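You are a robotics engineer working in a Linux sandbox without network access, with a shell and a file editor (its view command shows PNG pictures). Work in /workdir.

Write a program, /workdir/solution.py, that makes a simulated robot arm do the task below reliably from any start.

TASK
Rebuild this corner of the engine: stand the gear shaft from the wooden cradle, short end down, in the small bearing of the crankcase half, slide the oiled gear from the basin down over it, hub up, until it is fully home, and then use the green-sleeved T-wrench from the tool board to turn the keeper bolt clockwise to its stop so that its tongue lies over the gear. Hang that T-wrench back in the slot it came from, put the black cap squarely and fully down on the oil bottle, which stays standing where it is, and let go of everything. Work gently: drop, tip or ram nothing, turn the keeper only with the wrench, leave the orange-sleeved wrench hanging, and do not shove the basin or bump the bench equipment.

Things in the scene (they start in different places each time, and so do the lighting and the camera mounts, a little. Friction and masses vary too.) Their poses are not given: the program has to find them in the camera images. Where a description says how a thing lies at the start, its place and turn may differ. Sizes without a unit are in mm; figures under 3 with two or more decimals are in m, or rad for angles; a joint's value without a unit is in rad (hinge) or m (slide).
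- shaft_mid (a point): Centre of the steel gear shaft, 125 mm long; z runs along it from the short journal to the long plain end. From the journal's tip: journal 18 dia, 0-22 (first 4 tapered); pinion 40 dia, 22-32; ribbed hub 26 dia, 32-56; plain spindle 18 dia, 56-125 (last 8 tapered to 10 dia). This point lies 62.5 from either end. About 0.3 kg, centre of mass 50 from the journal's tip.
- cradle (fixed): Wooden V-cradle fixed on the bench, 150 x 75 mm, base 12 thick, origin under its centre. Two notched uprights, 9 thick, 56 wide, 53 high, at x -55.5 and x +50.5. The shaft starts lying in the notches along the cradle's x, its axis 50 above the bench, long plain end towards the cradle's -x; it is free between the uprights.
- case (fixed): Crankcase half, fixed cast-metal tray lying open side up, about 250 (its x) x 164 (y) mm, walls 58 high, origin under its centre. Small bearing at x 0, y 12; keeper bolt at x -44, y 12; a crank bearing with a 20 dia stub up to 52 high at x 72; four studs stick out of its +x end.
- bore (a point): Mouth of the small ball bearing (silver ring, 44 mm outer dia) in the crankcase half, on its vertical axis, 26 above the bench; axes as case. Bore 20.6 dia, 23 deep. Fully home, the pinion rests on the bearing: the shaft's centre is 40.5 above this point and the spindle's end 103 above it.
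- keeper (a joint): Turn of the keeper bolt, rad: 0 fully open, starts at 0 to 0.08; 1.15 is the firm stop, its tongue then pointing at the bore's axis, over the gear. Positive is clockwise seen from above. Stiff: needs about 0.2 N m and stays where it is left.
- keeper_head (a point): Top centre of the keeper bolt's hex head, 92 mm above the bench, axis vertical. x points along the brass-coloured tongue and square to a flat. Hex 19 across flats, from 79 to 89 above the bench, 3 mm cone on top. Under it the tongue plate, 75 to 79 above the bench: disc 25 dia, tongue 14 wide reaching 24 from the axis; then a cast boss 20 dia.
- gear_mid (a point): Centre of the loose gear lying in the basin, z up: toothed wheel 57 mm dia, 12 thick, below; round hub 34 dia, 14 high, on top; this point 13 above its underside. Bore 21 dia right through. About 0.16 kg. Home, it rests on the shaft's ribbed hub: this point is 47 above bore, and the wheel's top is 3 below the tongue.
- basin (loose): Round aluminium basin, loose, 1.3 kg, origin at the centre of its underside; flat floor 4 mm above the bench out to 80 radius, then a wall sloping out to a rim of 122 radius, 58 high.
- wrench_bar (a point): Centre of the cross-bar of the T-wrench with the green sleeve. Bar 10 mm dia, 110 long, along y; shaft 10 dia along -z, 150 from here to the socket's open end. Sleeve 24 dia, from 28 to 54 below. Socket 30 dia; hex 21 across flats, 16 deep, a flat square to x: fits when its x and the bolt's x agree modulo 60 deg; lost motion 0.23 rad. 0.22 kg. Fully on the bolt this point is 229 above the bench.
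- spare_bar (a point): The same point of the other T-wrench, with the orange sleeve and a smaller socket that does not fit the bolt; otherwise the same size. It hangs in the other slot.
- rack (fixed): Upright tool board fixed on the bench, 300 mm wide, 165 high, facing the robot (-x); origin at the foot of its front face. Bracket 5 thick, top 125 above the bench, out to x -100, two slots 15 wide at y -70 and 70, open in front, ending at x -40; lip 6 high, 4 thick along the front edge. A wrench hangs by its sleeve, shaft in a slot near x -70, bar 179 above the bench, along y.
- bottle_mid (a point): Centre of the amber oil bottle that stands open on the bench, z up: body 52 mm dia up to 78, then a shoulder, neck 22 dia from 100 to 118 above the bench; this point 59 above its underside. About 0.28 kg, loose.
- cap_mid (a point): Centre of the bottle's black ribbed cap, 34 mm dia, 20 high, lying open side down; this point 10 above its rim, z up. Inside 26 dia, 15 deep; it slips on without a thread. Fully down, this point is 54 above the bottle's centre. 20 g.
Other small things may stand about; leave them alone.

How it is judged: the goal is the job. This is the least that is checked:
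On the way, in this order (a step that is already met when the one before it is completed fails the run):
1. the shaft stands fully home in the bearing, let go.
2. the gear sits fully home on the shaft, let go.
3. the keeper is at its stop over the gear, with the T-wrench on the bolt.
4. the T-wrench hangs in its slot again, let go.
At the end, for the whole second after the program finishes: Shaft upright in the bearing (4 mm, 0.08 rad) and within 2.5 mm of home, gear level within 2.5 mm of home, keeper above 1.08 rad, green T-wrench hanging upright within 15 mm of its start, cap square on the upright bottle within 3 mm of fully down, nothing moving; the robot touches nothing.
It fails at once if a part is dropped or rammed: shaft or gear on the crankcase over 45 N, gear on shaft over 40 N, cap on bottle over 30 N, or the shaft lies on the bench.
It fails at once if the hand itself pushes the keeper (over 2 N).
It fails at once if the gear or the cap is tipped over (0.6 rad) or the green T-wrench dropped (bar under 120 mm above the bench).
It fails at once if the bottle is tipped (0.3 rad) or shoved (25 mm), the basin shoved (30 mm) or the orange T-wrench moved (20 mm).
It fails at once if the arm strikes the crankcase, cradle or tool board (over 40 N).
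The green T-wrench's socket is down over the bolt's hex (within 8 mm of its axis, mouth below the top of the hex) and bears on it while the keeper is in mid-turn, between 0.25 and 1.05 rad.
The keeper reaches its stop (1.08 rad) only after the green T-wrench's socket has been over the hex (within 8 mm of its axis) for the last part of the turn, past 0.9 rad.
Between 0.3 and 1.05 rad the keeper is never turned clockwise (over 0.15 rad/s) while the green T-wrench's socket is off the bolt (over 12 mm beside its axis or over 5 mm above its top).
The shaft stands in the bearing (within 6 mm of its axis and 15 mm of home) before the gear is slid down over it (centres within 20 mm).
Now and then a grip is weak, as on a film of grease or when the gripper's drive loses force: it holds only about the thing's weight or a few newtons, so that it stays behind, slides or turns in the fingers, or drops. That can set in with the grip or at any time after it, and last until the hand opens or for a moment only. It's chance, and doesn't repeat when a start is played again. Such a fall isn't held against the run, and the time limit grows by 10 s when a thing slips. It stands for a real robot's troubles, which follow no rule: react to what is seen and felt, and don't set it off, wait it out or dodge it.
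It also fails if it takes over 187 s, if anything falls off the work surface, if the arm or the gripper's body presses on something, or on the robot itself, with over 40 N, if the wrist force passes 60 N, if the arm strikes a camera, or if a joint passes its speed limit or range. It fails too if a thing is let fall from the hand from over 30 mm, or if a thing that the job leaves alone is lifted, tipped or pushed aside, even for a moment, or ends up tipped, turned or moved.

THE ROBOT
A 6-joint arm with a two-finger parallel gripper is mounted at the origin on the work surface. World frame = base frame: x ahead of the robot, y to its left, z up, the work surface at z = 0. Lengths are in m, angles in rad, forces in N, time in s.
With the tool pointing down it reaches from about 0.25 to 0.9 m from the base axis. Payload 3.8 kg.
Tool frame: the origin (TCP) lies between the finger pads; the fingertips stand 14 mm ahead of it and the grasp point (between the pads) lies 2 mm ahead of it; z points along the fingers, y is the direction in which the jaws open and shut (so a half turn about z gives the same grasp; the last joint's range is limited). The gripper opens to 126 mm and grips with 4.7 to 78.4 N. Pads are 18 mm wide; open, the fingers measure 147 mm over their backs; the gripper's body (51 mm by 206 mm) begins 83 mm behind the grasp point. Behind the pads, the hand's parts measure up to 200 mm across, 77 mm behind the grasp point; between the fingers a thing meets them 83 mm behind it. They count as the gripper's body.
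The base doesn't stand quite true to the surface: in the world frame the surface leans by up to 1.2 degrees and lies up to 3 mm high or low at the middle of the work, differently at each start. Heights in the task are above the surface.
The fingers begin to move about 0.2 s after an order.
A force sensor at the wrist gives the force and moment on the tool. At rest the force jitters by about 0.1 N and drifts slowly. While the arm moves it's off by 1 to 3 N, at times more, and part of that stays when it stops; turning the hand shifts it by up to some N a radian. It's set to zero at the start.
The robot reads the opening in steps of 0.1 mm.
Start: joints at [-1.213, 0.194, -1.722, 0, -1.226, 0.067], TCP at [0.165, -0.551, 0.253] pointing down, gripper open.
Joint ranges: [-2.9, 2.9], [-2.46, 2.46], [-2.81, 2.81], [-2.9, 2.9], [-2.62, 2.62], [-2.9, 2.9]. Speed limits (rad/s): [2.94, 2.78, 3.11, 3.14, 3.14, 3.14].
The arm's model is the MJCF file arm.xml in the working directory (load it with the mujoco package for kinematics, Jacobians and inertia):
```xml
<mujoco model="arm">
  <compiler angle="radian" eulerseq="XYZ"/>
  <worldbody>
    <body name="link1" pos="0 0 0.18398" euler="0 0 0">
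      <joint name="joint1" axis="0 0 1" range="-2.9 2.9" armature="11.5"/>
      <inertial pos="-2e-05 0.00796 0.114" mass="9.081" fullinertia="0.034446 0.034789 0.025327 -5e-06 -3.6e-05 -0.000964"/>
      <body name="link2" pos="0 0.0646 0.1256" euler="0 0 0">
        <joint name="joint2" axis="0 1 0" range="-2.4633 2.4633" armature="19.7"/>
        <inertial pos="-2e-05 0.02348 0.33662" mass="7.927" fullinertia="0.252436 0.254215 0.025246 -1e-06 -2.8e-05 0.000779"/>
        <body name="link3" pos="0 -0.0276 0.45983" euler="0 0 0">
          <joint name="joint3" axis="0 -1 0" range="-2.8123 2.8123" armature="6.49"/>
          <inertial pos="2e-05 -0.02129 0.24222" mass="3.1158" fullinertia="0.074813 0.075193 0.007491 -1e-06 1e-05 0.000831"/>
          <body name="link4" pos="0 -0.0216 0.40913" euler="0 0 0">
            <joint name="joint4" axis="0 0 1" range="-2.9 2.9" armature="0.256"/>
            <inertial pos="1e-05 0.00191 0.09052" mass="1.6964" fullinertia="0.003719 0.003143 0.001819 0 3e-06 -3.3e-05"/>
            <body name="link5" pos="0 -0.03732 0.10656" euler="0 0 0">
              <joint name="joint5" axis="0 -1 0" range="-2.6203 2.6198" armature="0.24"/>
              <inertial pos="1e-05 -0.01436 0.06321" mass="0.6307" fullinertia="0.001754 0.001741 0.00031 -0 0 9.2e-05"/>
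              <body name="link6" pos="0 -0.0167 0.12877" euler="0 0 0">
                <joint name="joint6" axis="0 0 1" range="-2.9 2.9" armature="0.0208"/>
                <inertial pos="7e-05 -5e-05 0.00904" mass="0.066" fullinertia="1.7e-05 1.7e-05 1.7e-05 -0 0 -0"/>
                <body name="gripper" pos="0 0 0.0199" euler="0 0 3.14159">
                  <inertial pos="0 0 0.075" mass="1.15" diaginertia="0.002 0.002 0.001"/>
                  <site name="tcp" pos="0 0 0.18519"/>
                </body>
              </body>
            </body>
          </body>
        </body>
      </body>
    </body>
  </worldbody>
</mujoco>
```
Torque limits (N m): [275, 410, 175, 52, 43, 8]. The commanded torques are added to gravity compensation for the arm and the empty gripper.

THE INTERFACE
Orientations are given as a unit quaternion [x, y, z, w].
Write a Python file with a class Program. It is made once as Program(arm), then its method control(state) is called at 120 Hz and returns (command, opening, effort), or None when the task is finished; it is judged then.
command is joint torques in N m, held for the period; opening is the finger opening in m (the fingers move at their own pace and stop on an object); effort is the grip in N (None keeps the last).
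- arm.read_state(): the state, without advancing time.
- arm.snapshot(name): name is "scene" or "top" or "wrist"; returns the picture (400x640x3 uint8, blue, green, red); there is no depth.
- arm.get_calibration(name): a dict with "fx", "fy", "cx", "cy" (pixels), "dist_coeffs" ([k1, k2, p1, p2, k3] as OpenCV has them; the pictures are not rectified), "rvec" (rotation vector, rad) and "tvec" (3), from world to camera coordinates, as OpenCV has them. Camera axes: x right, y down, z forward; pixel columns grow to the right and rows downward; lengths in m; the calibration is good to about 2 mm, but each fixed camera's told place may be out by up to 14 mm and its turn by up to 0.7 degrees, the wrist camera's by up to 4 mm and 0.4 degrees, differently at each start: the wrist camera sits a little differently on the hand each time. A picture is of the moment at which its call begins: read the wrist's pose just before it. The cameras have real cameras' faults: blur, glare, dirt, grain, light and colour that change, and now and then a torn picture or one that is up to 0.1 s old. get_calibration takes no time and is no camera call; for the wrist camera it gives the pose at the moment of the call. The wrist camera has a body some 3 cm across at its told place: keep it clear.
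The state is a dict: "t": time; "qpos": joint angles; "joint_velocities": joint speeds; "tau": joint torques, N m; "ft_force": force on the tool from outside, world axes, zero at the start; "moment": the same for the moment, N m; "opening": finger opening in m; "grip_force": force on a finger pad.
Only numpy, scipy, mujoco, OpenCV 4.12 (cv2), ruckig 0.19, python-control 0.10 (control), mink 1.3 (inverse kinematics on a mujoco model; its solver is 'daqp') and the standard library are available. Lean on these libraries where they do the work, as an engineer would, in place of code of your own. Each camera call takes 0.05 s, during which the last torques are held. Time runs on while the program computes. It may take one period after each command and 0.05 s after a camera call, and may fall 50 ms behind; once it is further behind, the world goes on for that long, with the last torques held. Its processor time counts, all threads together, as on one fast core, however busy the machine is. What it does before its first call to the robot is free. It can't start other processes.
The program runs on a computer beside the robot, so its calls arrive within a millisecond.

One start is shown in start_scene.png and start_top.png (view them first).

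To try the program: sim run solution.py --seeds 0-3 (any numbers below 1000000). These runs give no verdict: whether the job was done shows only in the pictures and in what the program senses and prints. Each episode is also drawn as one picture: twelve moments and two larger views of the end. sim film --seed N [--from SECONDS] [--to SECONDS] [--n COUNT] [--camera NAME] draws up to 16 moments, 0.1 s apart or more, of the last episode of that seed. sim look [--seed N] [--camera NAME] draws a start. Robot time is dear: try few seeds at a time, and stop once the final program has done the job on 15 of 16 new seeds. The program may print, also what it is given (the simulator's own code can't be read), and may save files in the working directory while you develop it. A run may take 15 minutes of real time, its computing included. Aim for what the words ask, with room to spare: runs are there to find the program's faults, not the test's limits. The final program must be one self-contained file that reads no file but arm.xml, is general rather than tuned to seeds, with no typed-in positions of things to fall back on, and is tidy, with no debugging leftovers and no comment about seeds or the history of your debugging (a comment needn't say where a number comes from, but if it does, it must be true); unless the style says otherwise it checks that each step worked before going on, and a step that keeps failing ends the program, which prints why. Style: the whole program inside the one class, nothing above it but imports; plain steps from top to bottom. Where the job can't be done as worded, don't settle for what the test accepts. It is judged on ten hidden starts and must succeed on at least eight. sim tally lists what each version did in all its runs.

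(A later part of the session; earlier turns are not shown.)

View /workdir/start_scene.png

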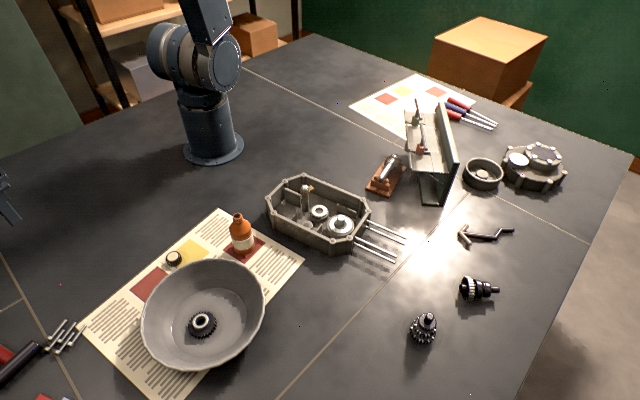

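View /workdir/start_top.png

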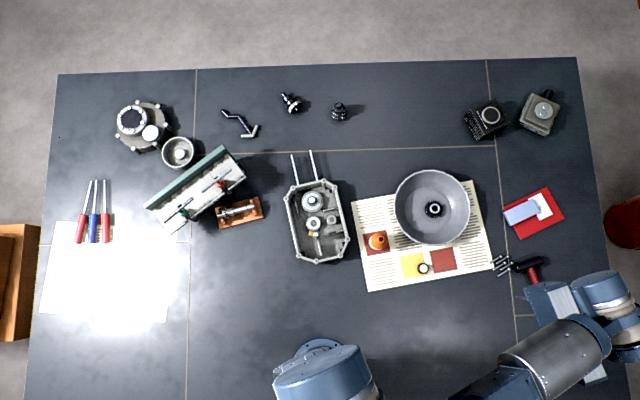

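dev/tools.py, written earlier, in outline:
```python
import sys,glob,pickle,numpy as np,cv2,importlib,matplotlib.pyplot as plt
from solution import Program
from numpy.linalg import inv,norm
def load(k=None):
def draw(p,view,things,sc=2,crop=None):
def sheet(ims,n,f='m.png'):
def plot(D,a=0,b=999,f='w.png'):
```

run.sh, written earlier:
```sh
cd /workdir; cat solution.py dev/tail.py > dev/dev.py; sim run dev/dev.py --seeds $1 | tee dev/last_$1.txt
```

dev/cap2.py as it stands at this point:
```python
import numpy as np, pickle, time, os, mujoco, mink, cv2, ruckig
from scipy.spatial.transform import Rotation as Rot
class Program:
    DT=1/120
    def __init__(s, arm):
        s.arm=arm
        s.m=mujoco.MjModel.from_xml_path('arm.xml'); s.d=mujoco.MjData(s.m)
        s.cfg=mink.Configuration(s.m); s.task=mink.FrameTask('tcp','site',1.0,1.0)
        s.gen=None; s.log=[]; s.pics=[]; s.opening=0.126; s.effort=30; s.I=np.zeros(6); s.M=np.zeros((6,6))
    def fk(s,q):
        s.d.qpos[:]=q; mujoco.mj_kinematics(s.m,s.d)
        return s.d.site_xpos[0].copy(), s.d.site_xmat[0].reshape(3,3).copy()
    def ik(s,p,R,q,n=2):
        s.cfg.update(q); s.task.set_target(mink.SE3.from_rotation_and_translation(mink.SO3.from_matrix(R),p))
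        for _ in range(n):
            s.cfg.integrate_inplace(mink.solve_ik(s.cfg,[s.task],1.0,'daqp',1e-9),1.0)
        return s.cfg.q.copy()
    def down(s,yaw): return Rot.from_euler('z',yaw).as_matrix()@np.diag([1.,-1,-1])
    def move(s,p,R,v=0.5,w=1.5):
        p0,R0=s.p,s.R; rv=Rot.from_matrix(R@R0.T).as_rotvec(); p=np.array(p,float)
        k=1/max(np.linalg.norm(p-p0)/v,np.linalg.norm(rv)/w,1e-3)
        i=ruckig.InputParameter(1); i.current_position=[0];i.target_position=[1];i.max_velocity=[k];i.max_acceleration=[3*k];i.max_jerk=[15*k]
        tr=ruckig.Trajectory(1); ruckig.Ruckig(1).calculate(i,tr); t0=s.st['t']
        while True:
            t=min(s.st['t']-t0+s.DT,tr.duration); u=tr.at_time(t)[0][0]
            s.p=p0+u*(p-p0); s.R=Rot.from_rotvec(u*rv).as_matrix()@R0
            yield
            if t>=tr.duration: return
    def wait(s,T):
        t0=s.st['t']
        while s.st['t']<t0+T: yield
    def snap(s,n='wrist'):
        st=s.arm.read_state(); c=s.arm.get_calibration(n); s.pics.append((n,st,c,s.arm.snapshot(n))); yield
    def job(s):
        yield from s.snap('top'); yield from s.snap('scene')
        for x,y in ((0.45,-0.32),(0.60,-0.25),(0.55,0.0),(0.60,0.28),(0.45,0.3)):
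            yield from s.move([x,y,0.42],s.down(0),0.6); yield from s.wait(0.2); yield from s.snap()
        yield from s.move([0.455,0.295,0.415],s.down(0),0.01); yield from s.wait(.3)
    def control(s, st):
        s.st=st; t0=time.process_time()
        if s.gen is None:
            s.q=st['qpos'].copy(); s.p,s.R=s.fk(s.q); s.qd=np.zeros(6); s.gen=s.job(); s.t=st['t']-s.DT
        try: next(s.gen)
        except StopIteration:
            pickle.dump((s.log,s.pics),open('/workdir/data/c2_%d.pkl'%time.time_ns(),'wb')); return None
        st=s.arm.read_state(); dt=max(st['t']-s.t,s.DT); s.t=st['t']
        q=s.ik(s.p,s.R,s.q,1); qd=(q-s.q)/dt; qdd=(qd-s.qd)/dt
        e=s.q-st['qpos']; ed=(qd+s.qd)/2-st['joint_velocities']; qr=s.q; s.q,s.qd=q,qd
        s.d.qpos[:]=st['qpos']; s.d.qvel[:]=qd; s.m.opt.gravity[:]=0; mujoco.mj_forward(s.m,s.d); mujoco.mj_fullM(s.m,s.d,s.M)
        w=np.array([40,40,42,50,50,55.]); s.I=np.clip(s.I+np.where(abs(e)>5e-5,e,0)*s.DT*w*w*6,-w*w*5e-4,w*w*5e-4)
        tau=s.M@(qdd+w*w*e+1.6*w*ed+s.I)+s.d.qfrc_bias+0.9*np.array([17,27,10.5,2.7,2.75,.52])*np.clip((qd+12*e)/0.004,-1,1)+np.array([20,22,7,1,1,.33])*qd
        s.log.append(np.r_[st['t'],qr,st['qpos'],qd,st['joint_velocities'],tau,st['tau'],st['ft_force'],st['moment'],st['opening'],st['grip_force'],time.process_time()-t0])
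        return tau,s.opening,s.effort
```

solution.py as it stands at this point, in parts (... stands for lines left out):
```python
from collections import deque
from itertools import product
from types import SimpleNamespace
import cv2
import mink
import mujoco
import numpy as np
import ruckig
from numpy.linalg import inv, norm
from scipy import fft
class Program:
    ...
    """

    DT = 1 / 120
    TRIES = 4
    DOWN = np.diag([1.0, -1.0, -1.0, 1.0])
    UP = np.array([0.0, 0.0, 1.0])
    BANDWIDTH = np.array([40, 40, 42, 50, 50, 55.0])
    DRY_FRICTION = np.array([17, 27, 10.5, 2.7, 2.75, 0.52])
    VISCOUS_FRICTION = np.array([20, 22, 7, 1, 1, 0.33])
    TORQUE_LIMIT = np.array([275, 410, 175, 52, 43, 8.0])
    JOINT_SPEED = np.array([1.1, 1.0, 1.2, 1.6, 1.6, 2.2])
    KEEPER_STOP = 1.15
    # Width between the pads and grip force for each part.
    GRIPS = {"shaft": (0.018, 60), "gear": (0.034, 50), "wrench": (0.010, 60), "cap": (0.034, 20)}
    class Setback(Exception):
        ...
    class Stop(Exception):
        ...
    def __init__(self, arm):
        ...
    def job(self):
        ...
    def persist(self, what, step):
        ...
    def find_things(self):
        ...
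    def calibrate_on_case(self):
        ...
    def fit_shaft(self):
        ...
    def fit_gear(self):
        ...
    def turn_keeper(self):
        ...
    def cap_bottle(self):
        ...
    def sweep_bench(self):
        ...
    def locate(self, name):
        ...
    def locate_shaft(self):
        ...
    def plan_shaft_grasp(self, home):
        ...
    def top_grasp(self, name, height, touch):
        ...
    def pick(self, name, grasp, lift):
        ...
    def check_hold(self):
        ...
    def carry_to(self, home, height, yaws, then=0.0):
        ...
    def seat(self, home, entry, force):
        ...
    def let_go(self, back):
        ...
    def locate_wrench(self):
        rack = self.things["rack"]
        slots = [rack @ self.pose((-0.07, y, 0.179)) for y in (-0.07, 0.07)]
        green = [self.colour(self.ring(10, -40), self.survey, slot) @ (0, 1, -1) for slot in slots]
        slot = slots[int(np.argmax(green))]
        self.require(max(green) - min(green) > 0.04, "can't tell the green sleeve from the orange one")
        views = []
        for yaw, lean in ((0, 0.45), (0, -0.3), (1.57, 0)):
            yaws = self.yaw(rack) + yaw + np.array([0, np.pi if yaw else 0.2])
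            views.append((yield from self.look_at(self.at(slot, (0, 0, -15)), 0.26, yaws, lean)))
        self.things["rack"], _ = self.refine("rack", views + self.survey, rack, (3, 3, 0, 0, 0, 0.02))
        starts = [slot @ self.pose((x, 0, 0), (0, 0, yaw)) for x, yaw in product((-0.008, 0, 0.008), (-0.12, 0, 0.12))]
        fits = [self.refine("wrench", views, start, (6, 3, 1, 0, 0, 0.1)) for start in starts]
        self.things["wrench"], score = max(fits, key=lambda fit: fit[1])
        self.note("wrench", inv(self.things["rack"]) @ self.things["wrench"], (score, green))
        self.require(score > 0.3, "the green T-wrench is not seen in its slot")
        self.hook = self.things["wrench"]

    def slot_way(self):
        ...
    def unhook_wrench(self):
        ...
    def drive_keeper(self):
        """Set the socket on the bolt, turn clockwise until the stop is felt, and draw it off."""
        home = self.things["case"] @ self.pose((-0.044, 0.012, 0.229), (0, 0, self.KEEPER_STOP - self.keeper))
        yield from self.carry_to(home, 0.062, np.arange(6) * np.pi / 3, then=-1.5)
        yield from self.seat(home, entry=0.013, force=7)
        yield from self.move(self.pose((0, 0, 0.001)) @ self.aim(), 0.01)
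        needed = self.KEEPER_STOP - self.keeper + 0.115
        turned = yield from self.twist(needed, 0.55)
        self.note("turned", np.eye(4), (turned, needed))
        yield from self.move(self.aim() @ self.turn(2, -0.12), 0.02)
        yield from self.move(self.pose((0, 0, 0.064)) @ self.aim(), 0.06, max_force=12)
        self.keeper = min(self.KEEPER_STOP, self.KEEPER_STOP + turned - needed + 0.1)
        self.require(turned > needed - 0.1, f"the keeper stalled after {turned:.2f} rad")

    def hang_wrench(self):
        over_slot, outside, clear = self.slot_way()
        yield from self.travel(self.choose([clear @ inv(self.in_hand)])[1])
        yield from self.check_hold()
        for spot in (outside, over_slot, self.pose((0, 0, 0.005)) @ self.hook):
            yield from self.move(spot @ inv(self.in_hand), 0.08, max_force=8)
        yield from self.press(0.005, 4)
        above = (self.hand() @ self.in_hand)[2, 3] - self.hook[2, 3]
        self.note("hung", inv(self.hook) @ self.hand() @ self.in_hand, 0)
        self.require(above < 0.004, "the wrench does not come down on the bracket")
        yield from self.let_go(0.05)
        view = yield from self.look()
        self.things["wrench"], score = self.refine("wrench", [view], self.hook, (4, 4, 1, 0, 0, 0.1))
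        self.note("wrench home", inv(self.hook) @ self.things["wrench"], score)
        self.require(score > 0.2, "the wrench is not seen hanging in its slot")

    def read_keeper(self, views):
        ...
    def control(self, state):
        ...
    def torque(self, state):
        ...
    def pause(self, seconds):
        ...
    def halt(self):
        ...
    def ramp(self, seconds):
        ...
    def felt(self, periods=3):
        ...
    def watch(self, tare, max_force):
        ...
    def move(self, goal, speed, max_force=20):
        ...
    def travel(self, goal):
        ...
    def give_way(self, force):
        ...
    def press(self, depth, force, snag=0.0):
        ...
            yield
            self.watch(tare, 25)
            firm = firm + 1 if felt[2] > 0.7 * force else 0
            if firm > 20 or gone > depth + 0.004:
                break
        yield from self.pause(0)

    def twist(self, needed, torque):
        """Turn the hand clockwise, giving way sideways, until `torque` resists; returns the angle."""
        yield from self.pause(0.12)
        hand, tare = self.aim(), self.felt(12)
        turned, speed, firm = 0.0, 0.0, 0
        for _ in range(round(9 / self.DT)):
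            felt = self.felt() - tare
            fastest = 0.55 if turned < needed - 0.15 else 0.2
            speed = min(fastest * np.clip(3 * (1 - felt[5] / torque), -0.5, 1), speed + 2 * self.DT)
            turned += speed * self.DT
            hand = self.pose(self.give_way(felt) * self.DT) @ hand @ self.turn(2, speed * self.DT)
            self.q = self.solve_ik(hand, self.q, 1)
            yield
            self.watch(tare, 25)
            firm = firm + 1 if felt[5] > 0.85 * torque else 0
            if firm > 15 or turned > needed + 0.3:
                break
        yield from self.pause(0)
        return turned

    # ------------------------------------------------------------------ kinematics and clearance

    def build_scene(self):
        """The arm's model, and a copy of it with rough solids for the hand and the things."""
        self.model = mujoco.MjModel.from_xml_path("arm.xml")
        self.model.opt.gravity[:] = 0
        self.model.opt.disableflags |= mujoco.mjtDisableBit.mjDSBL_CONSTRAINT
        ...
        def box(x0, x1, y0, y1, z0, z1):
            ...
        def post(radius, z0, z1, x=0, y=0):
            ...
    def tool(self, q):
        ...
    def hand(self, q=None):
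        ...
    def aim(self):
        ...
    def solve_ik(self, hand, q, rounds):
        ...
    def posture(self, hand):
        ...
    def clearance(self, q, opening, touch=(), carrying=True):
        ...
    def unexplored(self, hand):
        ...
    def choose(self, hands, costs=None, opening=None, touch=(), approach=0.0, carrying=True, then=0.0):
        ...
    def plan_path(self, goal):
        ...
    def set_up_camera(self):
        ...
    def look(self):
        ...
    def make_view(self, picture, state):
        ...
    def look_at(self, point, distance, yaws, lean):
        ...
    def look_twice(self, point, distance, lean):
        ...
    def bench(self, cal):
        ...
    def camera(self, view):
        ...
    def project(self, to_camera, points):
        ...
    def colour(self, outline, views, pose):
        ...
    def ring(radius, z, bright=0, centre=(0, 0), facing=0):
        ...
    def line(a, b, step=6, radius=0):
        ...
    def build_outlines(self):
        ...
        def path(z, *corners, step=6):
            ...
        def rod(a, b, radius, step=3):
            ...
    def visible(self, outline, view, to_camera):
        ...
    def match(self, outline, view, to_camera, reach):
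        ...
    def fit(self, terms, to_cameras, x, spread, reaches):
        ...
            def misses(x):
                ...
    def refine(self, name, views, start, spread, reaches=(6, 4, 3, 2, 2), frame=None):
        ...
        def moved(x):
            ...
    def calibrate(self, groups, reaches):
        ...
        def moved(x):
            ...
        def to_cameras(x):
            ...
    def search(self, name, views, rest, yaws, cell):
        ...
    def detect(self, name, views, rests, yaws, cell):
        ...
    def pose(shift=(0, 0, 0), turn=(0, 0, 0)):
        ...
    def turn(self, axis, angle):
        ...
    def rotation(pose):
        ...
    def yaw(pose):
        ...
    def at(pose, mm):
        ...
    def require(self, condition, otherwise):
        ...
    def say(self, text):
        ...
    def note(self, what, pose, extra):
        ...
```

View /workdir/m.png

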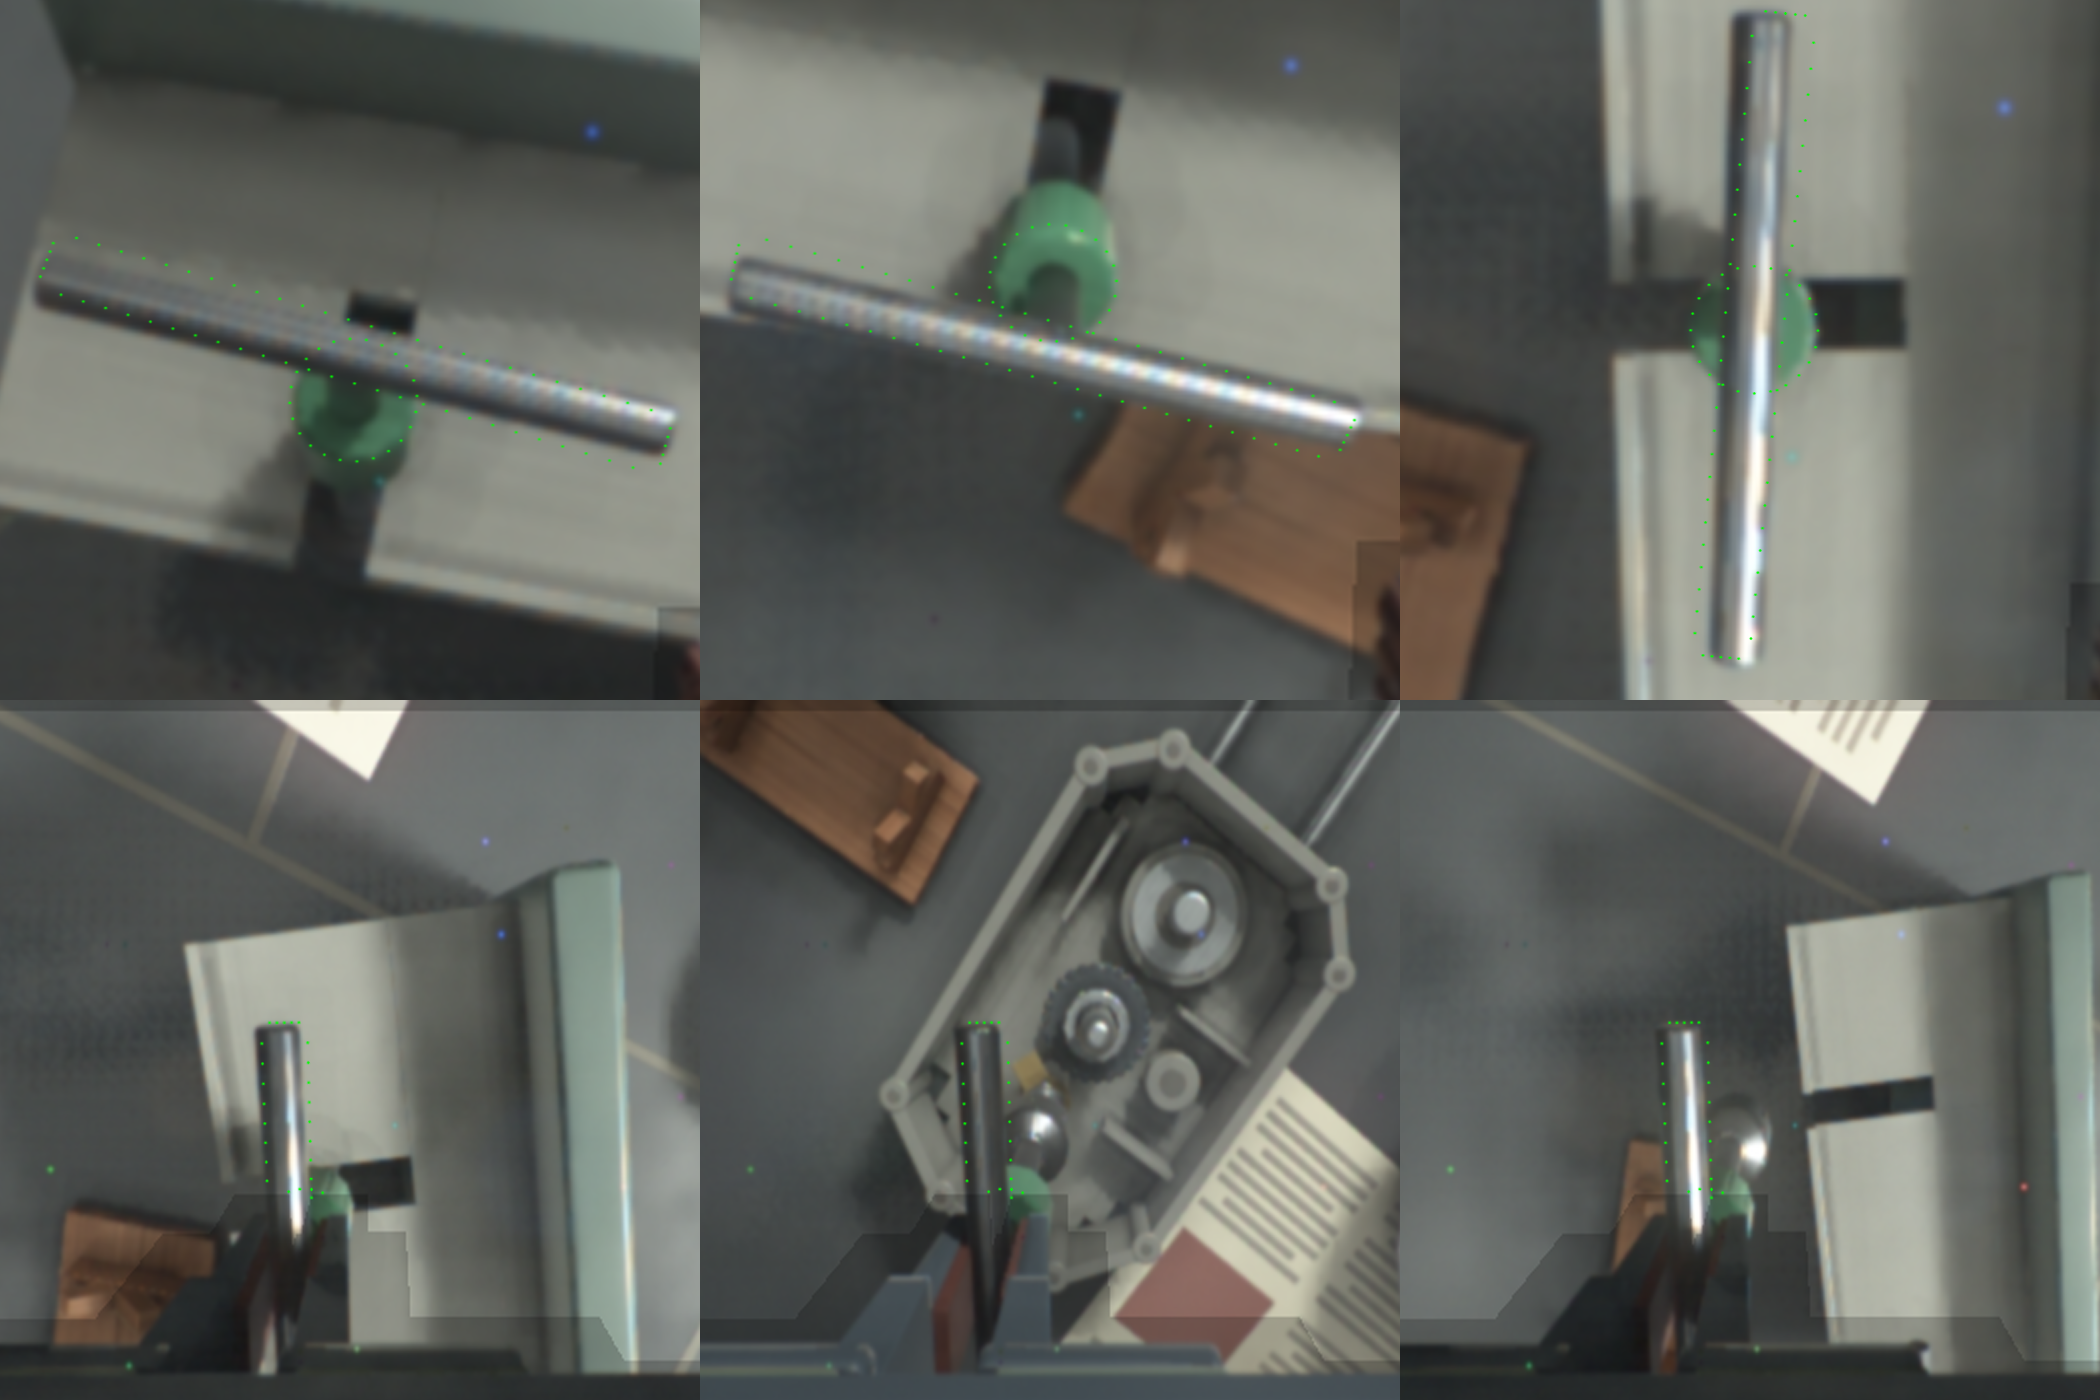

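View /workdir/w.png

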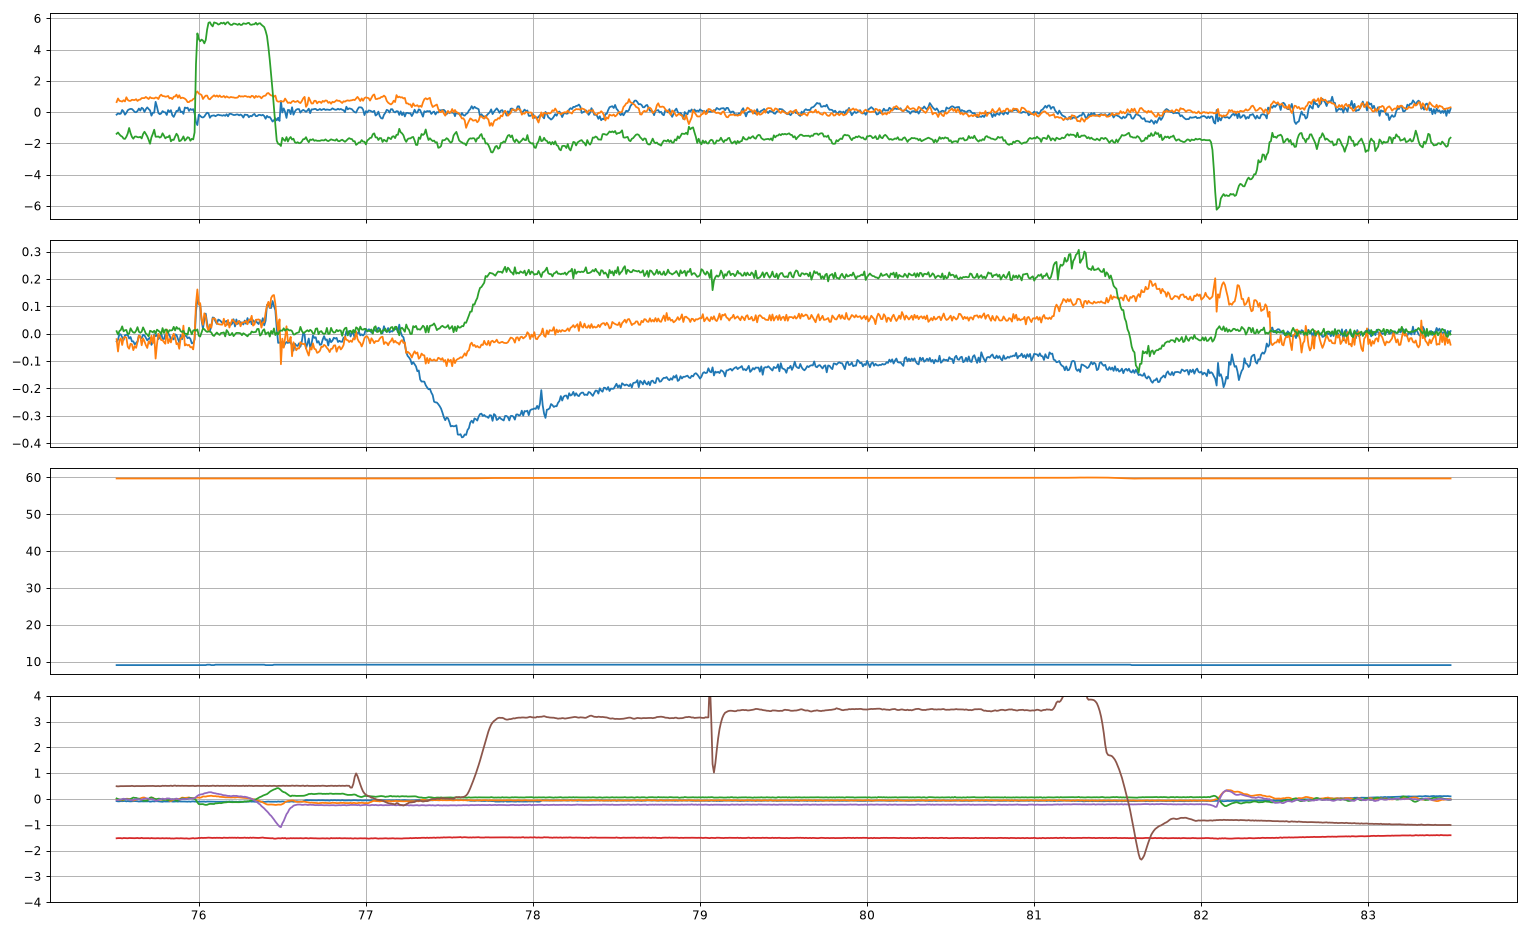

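```bash
cd /workdir; python - <<'E'
s=open('solution.py').read()
s=s.replace("[17, 27, 10.5, 2.7, 2.75, 0.52]","[17, 27, 10.5, 3.7, 2.75, 0.52]")
a=s.index("    def twist(");b=s.index("    # ------------------------------------------------------------------ kinematics")
s=s[:a]+'''    def twist(self, needed):
        """Turn the hand clockwise, giving way sideways, until the bolt has been driven about
        `needed` and the torque rises at its stop. Returns the angle through which it was driven."""
        yield from self.pause(0.12)
        hand, tare = self.aim(), self.felt(12)
        turned, speed, bite, running = 0.0, 0.0, None, []
        while turned < (0.8 if bite is None else bite + needed + 0.16):
            felt = self.felt(5) - tare
            if bite is None and felt[5] > 0.09:
                bite = turned
            driven = 0.0 if bite is None else turned - bite
            if driven > 0.1:
                running.append(felt[5])
            if felt[5] > 0.6 or (driven > max(needed - 0.03, 0.15) and felt[5] > np.median(running) + 0.05):
                break
            speed = min(0.55 if driven < needed - 0.08 else 0.2, speed + 2 * self.DT)
            turned += speed * self.DT
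            hand = self.pose(self.give_way(felt) * self.DT) @ hand @ self.turn(2, speed * self.DT)
            self.q = self.solve_ik(hand, self.q, 1)
            yield
            self.watch(tare, 25)
        yield from self.halt()
        self.note("twist", np.eye(4), (turned, bite, needed, np.median(running), felt[5]))
        return driven

'''+s[b:]
a=s.index("        needed = self.KEEPER_STOP - self.keeper + 0.115");b=s.index("    def hang_wrench")
s=s[:a]+'''        needed = self.KEEPER_STOP - self.keeper
        driven = yield from self.twist(needed)
        yield from self.move(self.aim() @ self.turn(2, -0.28), 0.02)
        yield from self.move(self.pose((0, 0, 0.064)) @ self.aim(), 0.06, max_force=12)
        self.keeper = min(self.KEEPER_STOP, self.keeper + driven)
        self.require(driven > needed - 0.03, f"the keeper stalled after {driven:.2f} rad")

'''+s[b:]
s=s.replace("then=-1.5","then=-1.65")
s=s.replace('''for x, yaw in product((-0.008, 0, 0.008), (-0.12, 0, 0.12))]
        fits = [self.refine("wrench", views, start, (6, 3, 1, 0, 0, 0.1)) for start in starts]''','''for x, yaw in product((-0.008, 0, 0.008), (-0.12, 0, 0.12))]
        fits = [self.refine("wrench", views, start, (6, 3, 1, 0, 0, 0.1)) for start in starts]
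        near = max(fits, key=lambda fit: fit[1])[0]
        starts = [near @ self.pose((x, 0, 0), (0, 0, yaw)) for x, yaw in product((-0.0015, 0, 0.0015), (-0.04, 0, 0.04))]
        fits = [self.refine("wrench", views, start, (2, 2, 0.5, 0, 0, 0.03), (2, 1.5, 1.5)) for start in starts]''')
open('solution.py','w').write(s)
t=open('dev/tail.py').read()
t=t.replace("    def say(","""    def job(s):
        try: yield from super().job()
        except s.Stop as e:
            s.say('STOP %s'%e); s.held=None; yield from s.halt(); yield from s.pause(1); s.opening=.126
            yield from s.move(s.pose((0,0,.1))@s.aim(),.1); yield from s.sweep_bench()
    def say(""")
open('dev/tail.py','w').write(t)
E
time bash dev/run.sh 10-15 | grep -v "detect\|cal \["
```

```text
seed 10: ran (59.08 s, 4.12 s of it while the program computed)
  peaks (forces smoothed over 0.04 s; joint_speed as a share of its limit): {'wrist_N': 6.01, 'joint_speed': 0.7}
  printed:
       0.0 s  find the things
       5.9 s  calibrate on the crankcase
      17.4 s      keeper [-0.   0.2  0. ] [0.0, 0.0, 1.099] (0.794 0.051)
      17.4 s  stand the shaft in the bearing
      21.6 s      shaft [ 1.7  0.3 50. ] [0.0, -1.571, 0.0] (0.577 0.278)
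      25.8 s      grip [15.4  0.   8.5] [-2.619, -0.329, 1.466] (0.017 60.000)
      26.7 s      hold [ 0.5 -0.1  0.2] [-0.0, -0.037, -0.0] 0.500
      31.7 s      hold [ 0.4 -0.  -0.1] [0.0, -0.02, 0.0] 0.583
      35.7 s      seat [0.1 0.1 0.4] [0.0, 0.0, -0.786] 0j
      41.6 s      shaft home [ 0.7 -0.   0.3] [0.0, 0.0, 0.0] 0.553
      41.6 s  slide the gear home
      44.1 s      gear [ 1.8 -2.7  0.1] [0.0, 0.0, 0.0] 0.646
      46.8 s      grip [ 0.   0.  15.6] [-3.114, -0.411, 0.0] (0.033 50.000)
      47.7 s      hold [ 0.5 -0.1 -0.8] [-0.0, 0.024, 0.0] 0.519
      48.8 s  setback: there is no clear pose for the hand
      48.9 s  slide the gear home
      48.9 s  setback: there is no clear pose for the hand
      49.1 s  slide the gear home
      49.1 s  setback: there is no clear pose for the hand
      49.2 s  slide the gear home
      49.2 s  setback: there is no clear pose for the hand
      49.4 s  STOP could not slide the gear home: there is no clear pose for the hand
    saved /workdir/data/r_223970873.pkl
seed 11: ran (58.54 s, 3.09 s of it while the program computed)
  peaks (forces smoothed over 0.04 s; joint_speed as a share of its limit): {'wrist_N': 5.46, 'joint_speed': 0.7}
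  printed:
       0.0 s  find the things
       5.9 s  calibrate on the crankcase
      15.8 s      keeper [0.  0.1 0. ] [0.0, 0.0, 1.134] (0.801 0.016)
      15.8 s  stand the shaft in the bearing
      19.9 s      shaft [ 0.4  0.1 50. ] [-0.001, -1.57, -0.001] (0.541 0.303)
      24.4 s      grip [17.5  0.   3.5] [-2.228, -0.51, 1.731] (0.017 59.998)
      25.3 s      hold [-0.1 -0.1 -1.1] [-0.0, -0.032, 0.0] 0.587
      30.2 s      hold [-0.   0.1 -1.6] [0.0, -0.015, -0.0] 0.621
      34.2 s      seat [0.  0.  0.3] [0.0, 0.0, -0.785] 0j
      40.3 s      shaft home [ 1.  -0.4  0.6] [0.0, 0.0, 0.0] 0.561
      40.3 s  slide the gear home
      43.6 s      gear [3.5 0.4 0.1] [0.0, 0.0, 0.0] 0.614
      46.1 s      grip [-0.1  0.  15.5] [3.114, 0.411, 0.0] (0.032 49.999)
      47.0 s      hold [ 0.6 -0.1 -1.2] [-0.0, -0.005, -0.0] 0.604
      48.1 s  setback: there is no clear pose for the hand
      48.2 s  slide the gear home
      48.2 s  setback: there is no clear pose for the hand
      48.4 s  slide the gear home
      48.4 s  setback: there is no clear pose for the hand
      48.5 s  slide the gear home
      48.5 s  setback: there is no clear pose for the hand
      48.7 s  STOP could not slide the gear home: there is no clear pose for the hand
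    saved /workdir/data/r_223976316.pkl
seed 12: ran (38.14 s, 3.19 s of it while the program computed)
  peaks (forces smoothed over 0.04 s; joint_speed as a share of its limit): {'wrist_N': 2.97, 'joint_speed': 0.7}
  printed:
       0.0 s  find the things
       5.9 s  calibrate on the crankcase
      16.3 s      keeper [-0.   0.2  0. ] [0.0, 0.0, 1.119] (0.724 0.031)
      16.3 s  stand the shaft in the bearing
      20.3 s      shaft [ 1.5  0.2 50.1] [-0.0, -1.57, -0.0] (0.623 0.255)
      20.3 s  setback: there is no clear pose for the hand
      20.6 s  stand the shaft in the bearing
      22.5 s      shaft [ 1.4  0.2 50. ] [-0.0, -1.57, -0.0] (0.638 0.246)
      22.5 s  setback: there is no clear path for the arm
      23.1 s  stand the shaft in the bearing
      24.9 s      shaft [ 1.4  0.2 50. ] [-0.0, -1.57, -0.0] (0.636 0.265)
      24.9 s  setback: there is no clear pose for the hand
      25.3 s  stand the shaft in the bearing
      27.1 s      shaft [ 1.4  0.2 50. ] [0.0, -1.57, 0.0] (0.631 0.267)
      27.1 s  setback: there is no clear pose for the hand
      27.5 s  STOP could not stand the shaft in the bearing: there is no clear pose for the hand
    saved /workdir/data/r_223936705.pkl
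seed 13: ran (39.94 s, 3.29 s of it while the program computed)
  peaks (forces smoothed over 0.04 s; joint_speed as a share of its limit): {'wrist_N': 3.02, 'joint_speed': 0.7}
  printed:
       0.0 s  find the things
       5.9 s  calibrate on the crankcase
      16.2 s      keeper [0.  0.1 0. ] [0.0, 0.0, 1.14] (0.806 0.010)
      16.2 s  stand the shaft in the bearing
      20.5 s      shaft [ 1.7  0.  50. ] [-0.001, -1.57, -0.001] (0.563 0.333)
      20.5 s  setback: there is no clear pose for the hand
      20.9 s  stand the shaft in the bearing
      23.7 s      shaft [ 2.   0.1 50.1] [0.0, -1.571, 0.0] (0.567 0.308)
      23.7 s  setback: there is no clear pose for the hand
      24.0 s  stand the shaft in the bearing
      26.4 s      shaft [ 1.8  0.  50. ] [-0.001, -1.57, -0.001] (0.536 0.312)
      26.4 s  setback: there is no clear pose for the hand
      26.6 s  stand the shaft in the bearing
      29.0 s      shaft [ 2.   0.1 50.1] [0.0, -1.571, 0.0] (0.579 0.292)
      29.0 s  setback: there is no clear pose for the hand
      29.4 s  STOP could not stand the shaft in the bearing: there is no clear pose for the hand
    saved /workdir/data/r_223933406.pkl
seed 14: ran (37.0 s, 3.26 s of it while the program computed)
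  peaks (forces smoothed over 0.04 s; joint_speed as a share of its limit): {'wrist_N': 2.93, 'joint_speed': 0.7}
  printed:
       0.0 s  find the things
       5.9 s  calibrate on the crankcase
      16.3 s      keeper [-0.   0.1  0. ] [0.0, 0.0, 1.098] (0.813 0.052)
      16.3 s  stand the shaft in the bearing
      19.4 s      shaft [ 0.4  0.1 50.1] [0.0, -1.571, 0.0] (0.568 0.337)
      19.4 s  setback: there is no clear pose for the hand
      19.7 s  stand the shaft in the bearing
      21.5 s      shaft [ 0.3  0.1 50. ] [-0.0, -1.571, -0.0] (0.574 0.337)
      21.5 s  setback: there is no clear path for the arm
      22.0 s  stand the shaft in the bearing
      23.8 s      shaft [ 0.3  0.1 50. ] [0.0, -1.571, 0.0] (0.565 0.333)
      23.8 s  setback: there is no clear path for the arm
      24.3 s  stand the shaft in the bearing
      26.1 s      shaft [ 0.3  0.1 50. ] [0.0, -1.571, 0.0] (0.568 0.337)
      26.1 s  setback: there is no clear pose for the hand
      26.4 s  STOP could not stand the shaft in the bearing: there is no clear pose for the hand
    saved /workdir/data/r_224031374.pkl
seed 15: ran (38.16 s, 3.21 s of it while the program computed)
  peaks (forces smoothed over 0.04 s; joint_speed as a share of its limit): {'wrist_N': 3.02, 'joint_speed': 0.7}
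  printed:
       0.0 s  find the things
       5.9 s  calibrate on the crankcase
      16.3 s      keeper [-0.   0.1  0. ] [0.0, 0.0, 1.099] (0.735 0.051)
      16.3 s  stand the shaft in the bearing
      20.4 s      shaft [ 1.8  0.1 50.1] [0.002, -1.57, 0.002] (0.606 0.254)
      20.4 s  setback: there is no clear path for the arm
      20.9 s  stand the shaft in the bearing
      22.7 s      shaft [ 1.8  0.2 50. ] [0.001, -1.57, 0.001] (0.603 0.266)
      22.7 s  setback: there is no clear pose for the hand
      23.0 s  stand the shaft in the bearing
      24.9 s      shaft [ 1.8  0.1 50. ] [0.001, -1.57, 0.001] (0.610 0.261)
      24.9 s  setback: there is no clear pose for the hand
      25.2 s  stand the shaft in the bearing
      27.1 s      shaft [ 1.8  0.1 50. ] [0.001, -1.57, 0.001] (0.608 0.263)
      27.1 s  setback: there is no clear path for the arm
      27.6 s  STOP could not stand the shaft in the bearing: there is no clear path for the arm
    saved /workdir/data/r_224031793.pkl
seed 10 drawn, picture: /workdir/pics/film_23_10.png
seed 11 drawn, picture: /workdir/pics/film_23_11.png
seed 12 drawn, picture: /workdir/pics/film_23_12.png
seed 13 drawn, picture: /workdir/pics/film_23_13.png
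seed 14 drawn, picture: /workdir/pics/film_23_14.png
seed 15 drawn, picture: /workdir/pics/film_23_15.png
6 run

real	3m19.790s
user	0m0.063s
sys	0m0.022s
```

```bash
cd /workdir; cat > dev/t4.py <<'E'
import sys;sys.path.insert(0,'dev')
from tools import *
import mujoco
from itertools import product
print(mujoco.__version__)
orig=mujoco.mj_geomDistance;last=[]
def gd(m,d,a,b,x,f):
    r=orig(m,d,a,b,x,f);last.append((round(r*1e3,1),m.body(m.geom_bodyid[a]).name+str(a),m.body(m.geom_bodyid[b]).name+str(b)));return r
mujoco.mj_geomDistance=gd
for k in ('223936705','224031793'):
    p,D,V=load(k);p.q=D['pics'][11]['state']['qpos'];rel=inv(p.things['rack'])@p.things['cradle'];print(rel[:2,3],p.yaw(rel))
    shaft=p.things['shaft'];axis=shaft[:3,2];side=np.cross(p.UP,axis);level=np.eye(4);level[:3]=np.c_[-axis,side,np.cross(-axis,side),p.at(shaft,(0,0,18))]
    for lean,roll in product((.7,.4,.25,0),(0,.25,-.25,.45,-.45,.65,-.65)):
        h=level@p.turn(0,roll)@p.turn(1,lean);q=p.posture(h);last.clear()
        if q is None: print(lean,roll,None);continue
        print(lean,roll,q.round(2),round(p.clearance(q,.036,('shaft','cradle')),3),min(last),round(p.unexplored(h),2))
p,D,V=load('223970873');x=D['pics'][16];p.held,p.in_hand,p.things=x['held'],x['in_hand'],x['things'];print(p.held,p.in_hand,p.yaw(p.in_hand))
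home=p.things['case']@p.pose((0,.012,.073))
for yaw in p.yaw(p.in_hand)+np.array([0,np.pi]):
    h=home@p.turn(2,yaw)@inv(p.in_hand);q=p.posture(h);last.clear();print(q,p.yaw(h)-p.yaw(home), q is not None and p.clearance(q,.049,(),False),min(last))
E
python dev/t4.py
```

```text
3.10.0
[-0.157 -0.015] 1.6183095669504046
0.7 0 [ 0.24  0.63 -1.69  0.64 -1.24 -2.38] -0.04 (-40.3, 'hand2', 'rack14') 0.62
0.7 0.25 [ 0.29  0.73 -1.55  0.53 -1.41 -2.13] -0.072 (-72.2, 'hand2', 'rack15') 0.33
0.7 -0.25 [ 0.18  0.56 -1.82  0.8  -1.11 -2.68] -0.025 (-24.6, 'hand2', 'rack14') 0.33
0.7 0.45 [ 0.32  0.82 -1.42  0.48 -1.56 -1.96] -0.073 (-72.7, 'hand2', 'rack15') 0.42
0.7 -0.45 None
0.7 0.65 [ 0.34  0.93 -1.29  0.45 -1.72 -1.81] -0.073 (-72.7, 'hand2', 'rack15') 0.29
0.7 -0.65 None
0.4 0 [ 0.38  0.49 -1.8   0.43 -1.02 -2.15] -0.039 (-38.5, 'hand2', 'rack15') 0.5
0.4 0.25 [ 0.42  0.62 -1.62  0.32 -1.26 -1.96] -0.074 (-74.3, 'hand2', 'rack15') 0.46
0.4 -0.25 [ 0.33  0.39 -1.96  0.64 -0.82 -2.46] -0.019 (-19.2, 'hand2', 'rack15') 0.46
0.4 0.45 [ 0.45  0.74 -1.47  0.27 -1.45 -1.84] -0.096 (-95.8, 'hand2', 'rack15') 0.42
0.4 -0.45 None
0.4 0.65 [ 0.46  0.87 -1.32  0.24 -1.65 -1.74] -0.096 (-95.8, 'hand2', 'rack15') 0.46
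0.4 -0.65 None
0.25 0 [ 0.47  0.44 -1.85  0.29 -0.92 -1.99] -0.037 (-37.4, 'hand2', 'rack15') 0.58
0.25 0.25 [ 0.5   0.58 -1.66  0.19 -1.19 -1.84] -0.073 (-73.1, 'hand2', 'rack15') 0.33
0.25 -0.25 [ 0.42  0.33 -2.02  0.49 -0.67 -2.26] -0.017 (-17.0, 'hand2', 'rack15') 0.38
0.25 0.45 [ 0.52  0.71 -1.5   0.15 -1.41 -1.76] -0.101 (-100.7, 'hand2', 'rack15') 0.29
0.25 -0.45 [ 0.36  0.28 -2.13  0.81 -0.53 -2.65] 0.0 (0.0, 'hand2', 'case10') 0.29
0.25 0.65 [ 0.53  0.85 -1.34  0.13 -1.62 -1.7 ] -0.104 (-104.0, 'hand2', 'rack15') 0.33
0.25 -0.65 None
0 0 [ 0.62  0.39 -1.93 -0.02 -0.81 -1.65] -0.036 (-35.7, 'hand2', 'rack15') 0.42
0 0.25 [ 0.63  0.55 -1.72 -0.04 -1.12 -1.63] -0.071 (-71.4, 'hand2', 'rack15') 0.33
0 -0.25 [ 0.6   0.27 -2.13  0.02 -0.49 -1.7 ] -0.014 (-13.9, 'hand2', 'rack15') 0.17
0 0.45 [ 0.63  0.68 -1.55 -0.05 -1.35 -1.62] -0.093 (-93.4, 'hand2', 'rack15') 0.25
0 -0.45 None
0 0.65 [ 0.64  0.83 -1.38 -0.05 -1.58 -1.62] -0.097 (-97.2, 'hand2', 'rack15') 0.25
0 -0.65 None
[-0.154  0.03 ] 1.5335043766865875
0.7 0 [ 0.16  0.6  -1.75  0.7  -1.21 -2.37] -0.04 (-40.3, 'hand2', 'rack14') 0.42
0.7 0.25 [ 0.2   0.7  -1.6   0.59 -1.38 -2.12] -0.069 (-69.0, 'hand2', 'rack15') 0.25
0.7 -0.25 [ 0.11  0.53 -1.88  0.87 -1.08 -2.68] -0.024 (-23.7, 'hand2', 'rack14') 0.29
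0.7 0.45 [ 0.23  0.79 -1.48  0.54 -1.53 -1.95] -0.092 (-91.6, 'hand2', 'rack15') 0.33
0.7 -0.45 None
0.7 0.65 [ 0.25  0.9  -1.35  0.51 -1.68 -1.79] -0.108 (-107.8, 'hand2', 'rack15') 0.17
0.7 -0.65 None
0.4 0 [ 0.31  0.46 -1.84  0.48 -0.99 -2.12] -0.036 (-36.5, 'hand2', 'rack15') 0.46
0.4 0.25 [ 0.34  0.59 -1.66  0.37 -1.23 -1.92] -0.071 (-71.1, 'hand2', 'rack15') 0.25
0.4 -0.25 [ 0.26  0.36 -2.    0.69 -0.78 -2.42] -0.017 (-17.0, 'hand2', 'rack15') 0.21
0.4 0.45 [ 0.36  0.72 -1.51  0.32 -1.43 -1.81] -0.101 (-101.2, 'hand2', 'rack15') 0.33
0.4 -0.45 None
0.4 0.65 [ 0.38  0.85 -1.36  0.3  -1.63 -1.71] -0.112 (-112.3, 'hand2', 'rack15') 0.29
0.4 -0.65 None
0.25 0 [ 0.4   0.42 -1.88  0.33 -0.9  -1.94] -0.037 (-36.9, 'hand2', 'rack15') 0.29
0.25 0.25 [ 0.42  0.56 -1.69  0.24 -1.17 -1.8 ] -0.072 (-71.9, 'hand2', 'rack15') 0.33
0.25 -0.25 [ 0.36  0.3  -2.06  0.52 -0.64 -2.2 ] -0.016 (-15.5, 'hand2', 'rack15') 0.21
0.25 0.45 [ 0.43  0.69 -1.53  0.21 -1.39 -1.73] -0.101 (-101.3, 'hand2', 'rack15') 0.42
0.25 -0.45 [ 0.31  0.25 -2.17  0.86 -0.48 -2.6 ] 0.0 (0.0, 'hand2', 'rack14') 0.17
0.25 0.65 [ 0.44  0.83 -1.37  0.19 -1.61 -1.66] -0.105 (-104.8, 'hand2', 'rack15') 0.29
0.25 -0.65 None
0 0 [ 0.55  0.38 -1.94  0.01 -0.81 -1.58] -0.038 (-37.6, 'hand2', 'rack15') 0.38
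0 0.25 [ 0.55  0.53 -1.73  0.01 -1.12 -1.58] -0.073 (-73.2, 'hand2', 'rack15') 0.25
0 -0.25 [ 0.55  0.25 -2.14  0.02 -0.48 -1.59] -0.016 (-15.9, 'hand2', 'rack15') 0.17
0 0.45 [ 0.55  0.67 -1.56  0.01 -1.35 -1.58] -0.092 (-92.3, 'hand2', 'rack15') 0.17
0 -0.45 None
0 0.65 [ 0.55  0.81 -1.39  0.01 -1.57 -1.58] -0.096 (-95.7, 'hand2', 'rack15') 0.17
0 -0.65 None
None [[ 0.506  0.129 -0.853  0.015]
 [ 0.247 -0.969  0.     0.   ]
 [-0.826 -0.211 -0.523  0.008]
 [ 0.     0.     0.     1.   ]] 0.4544521430555422
[ 0.237  1.017 -1.175 -0.28  -1.943 -0.28 ] 0.7039060644399047 -0.0459244707248099 (-45.9, 'hand2', 'rack15')
[-0.481  0.327 -2.313  1.737 -0.836  0.609] -2.4376865891498887 -0.0005939071951585085 (-0.6, 'left5', 'case11')
```

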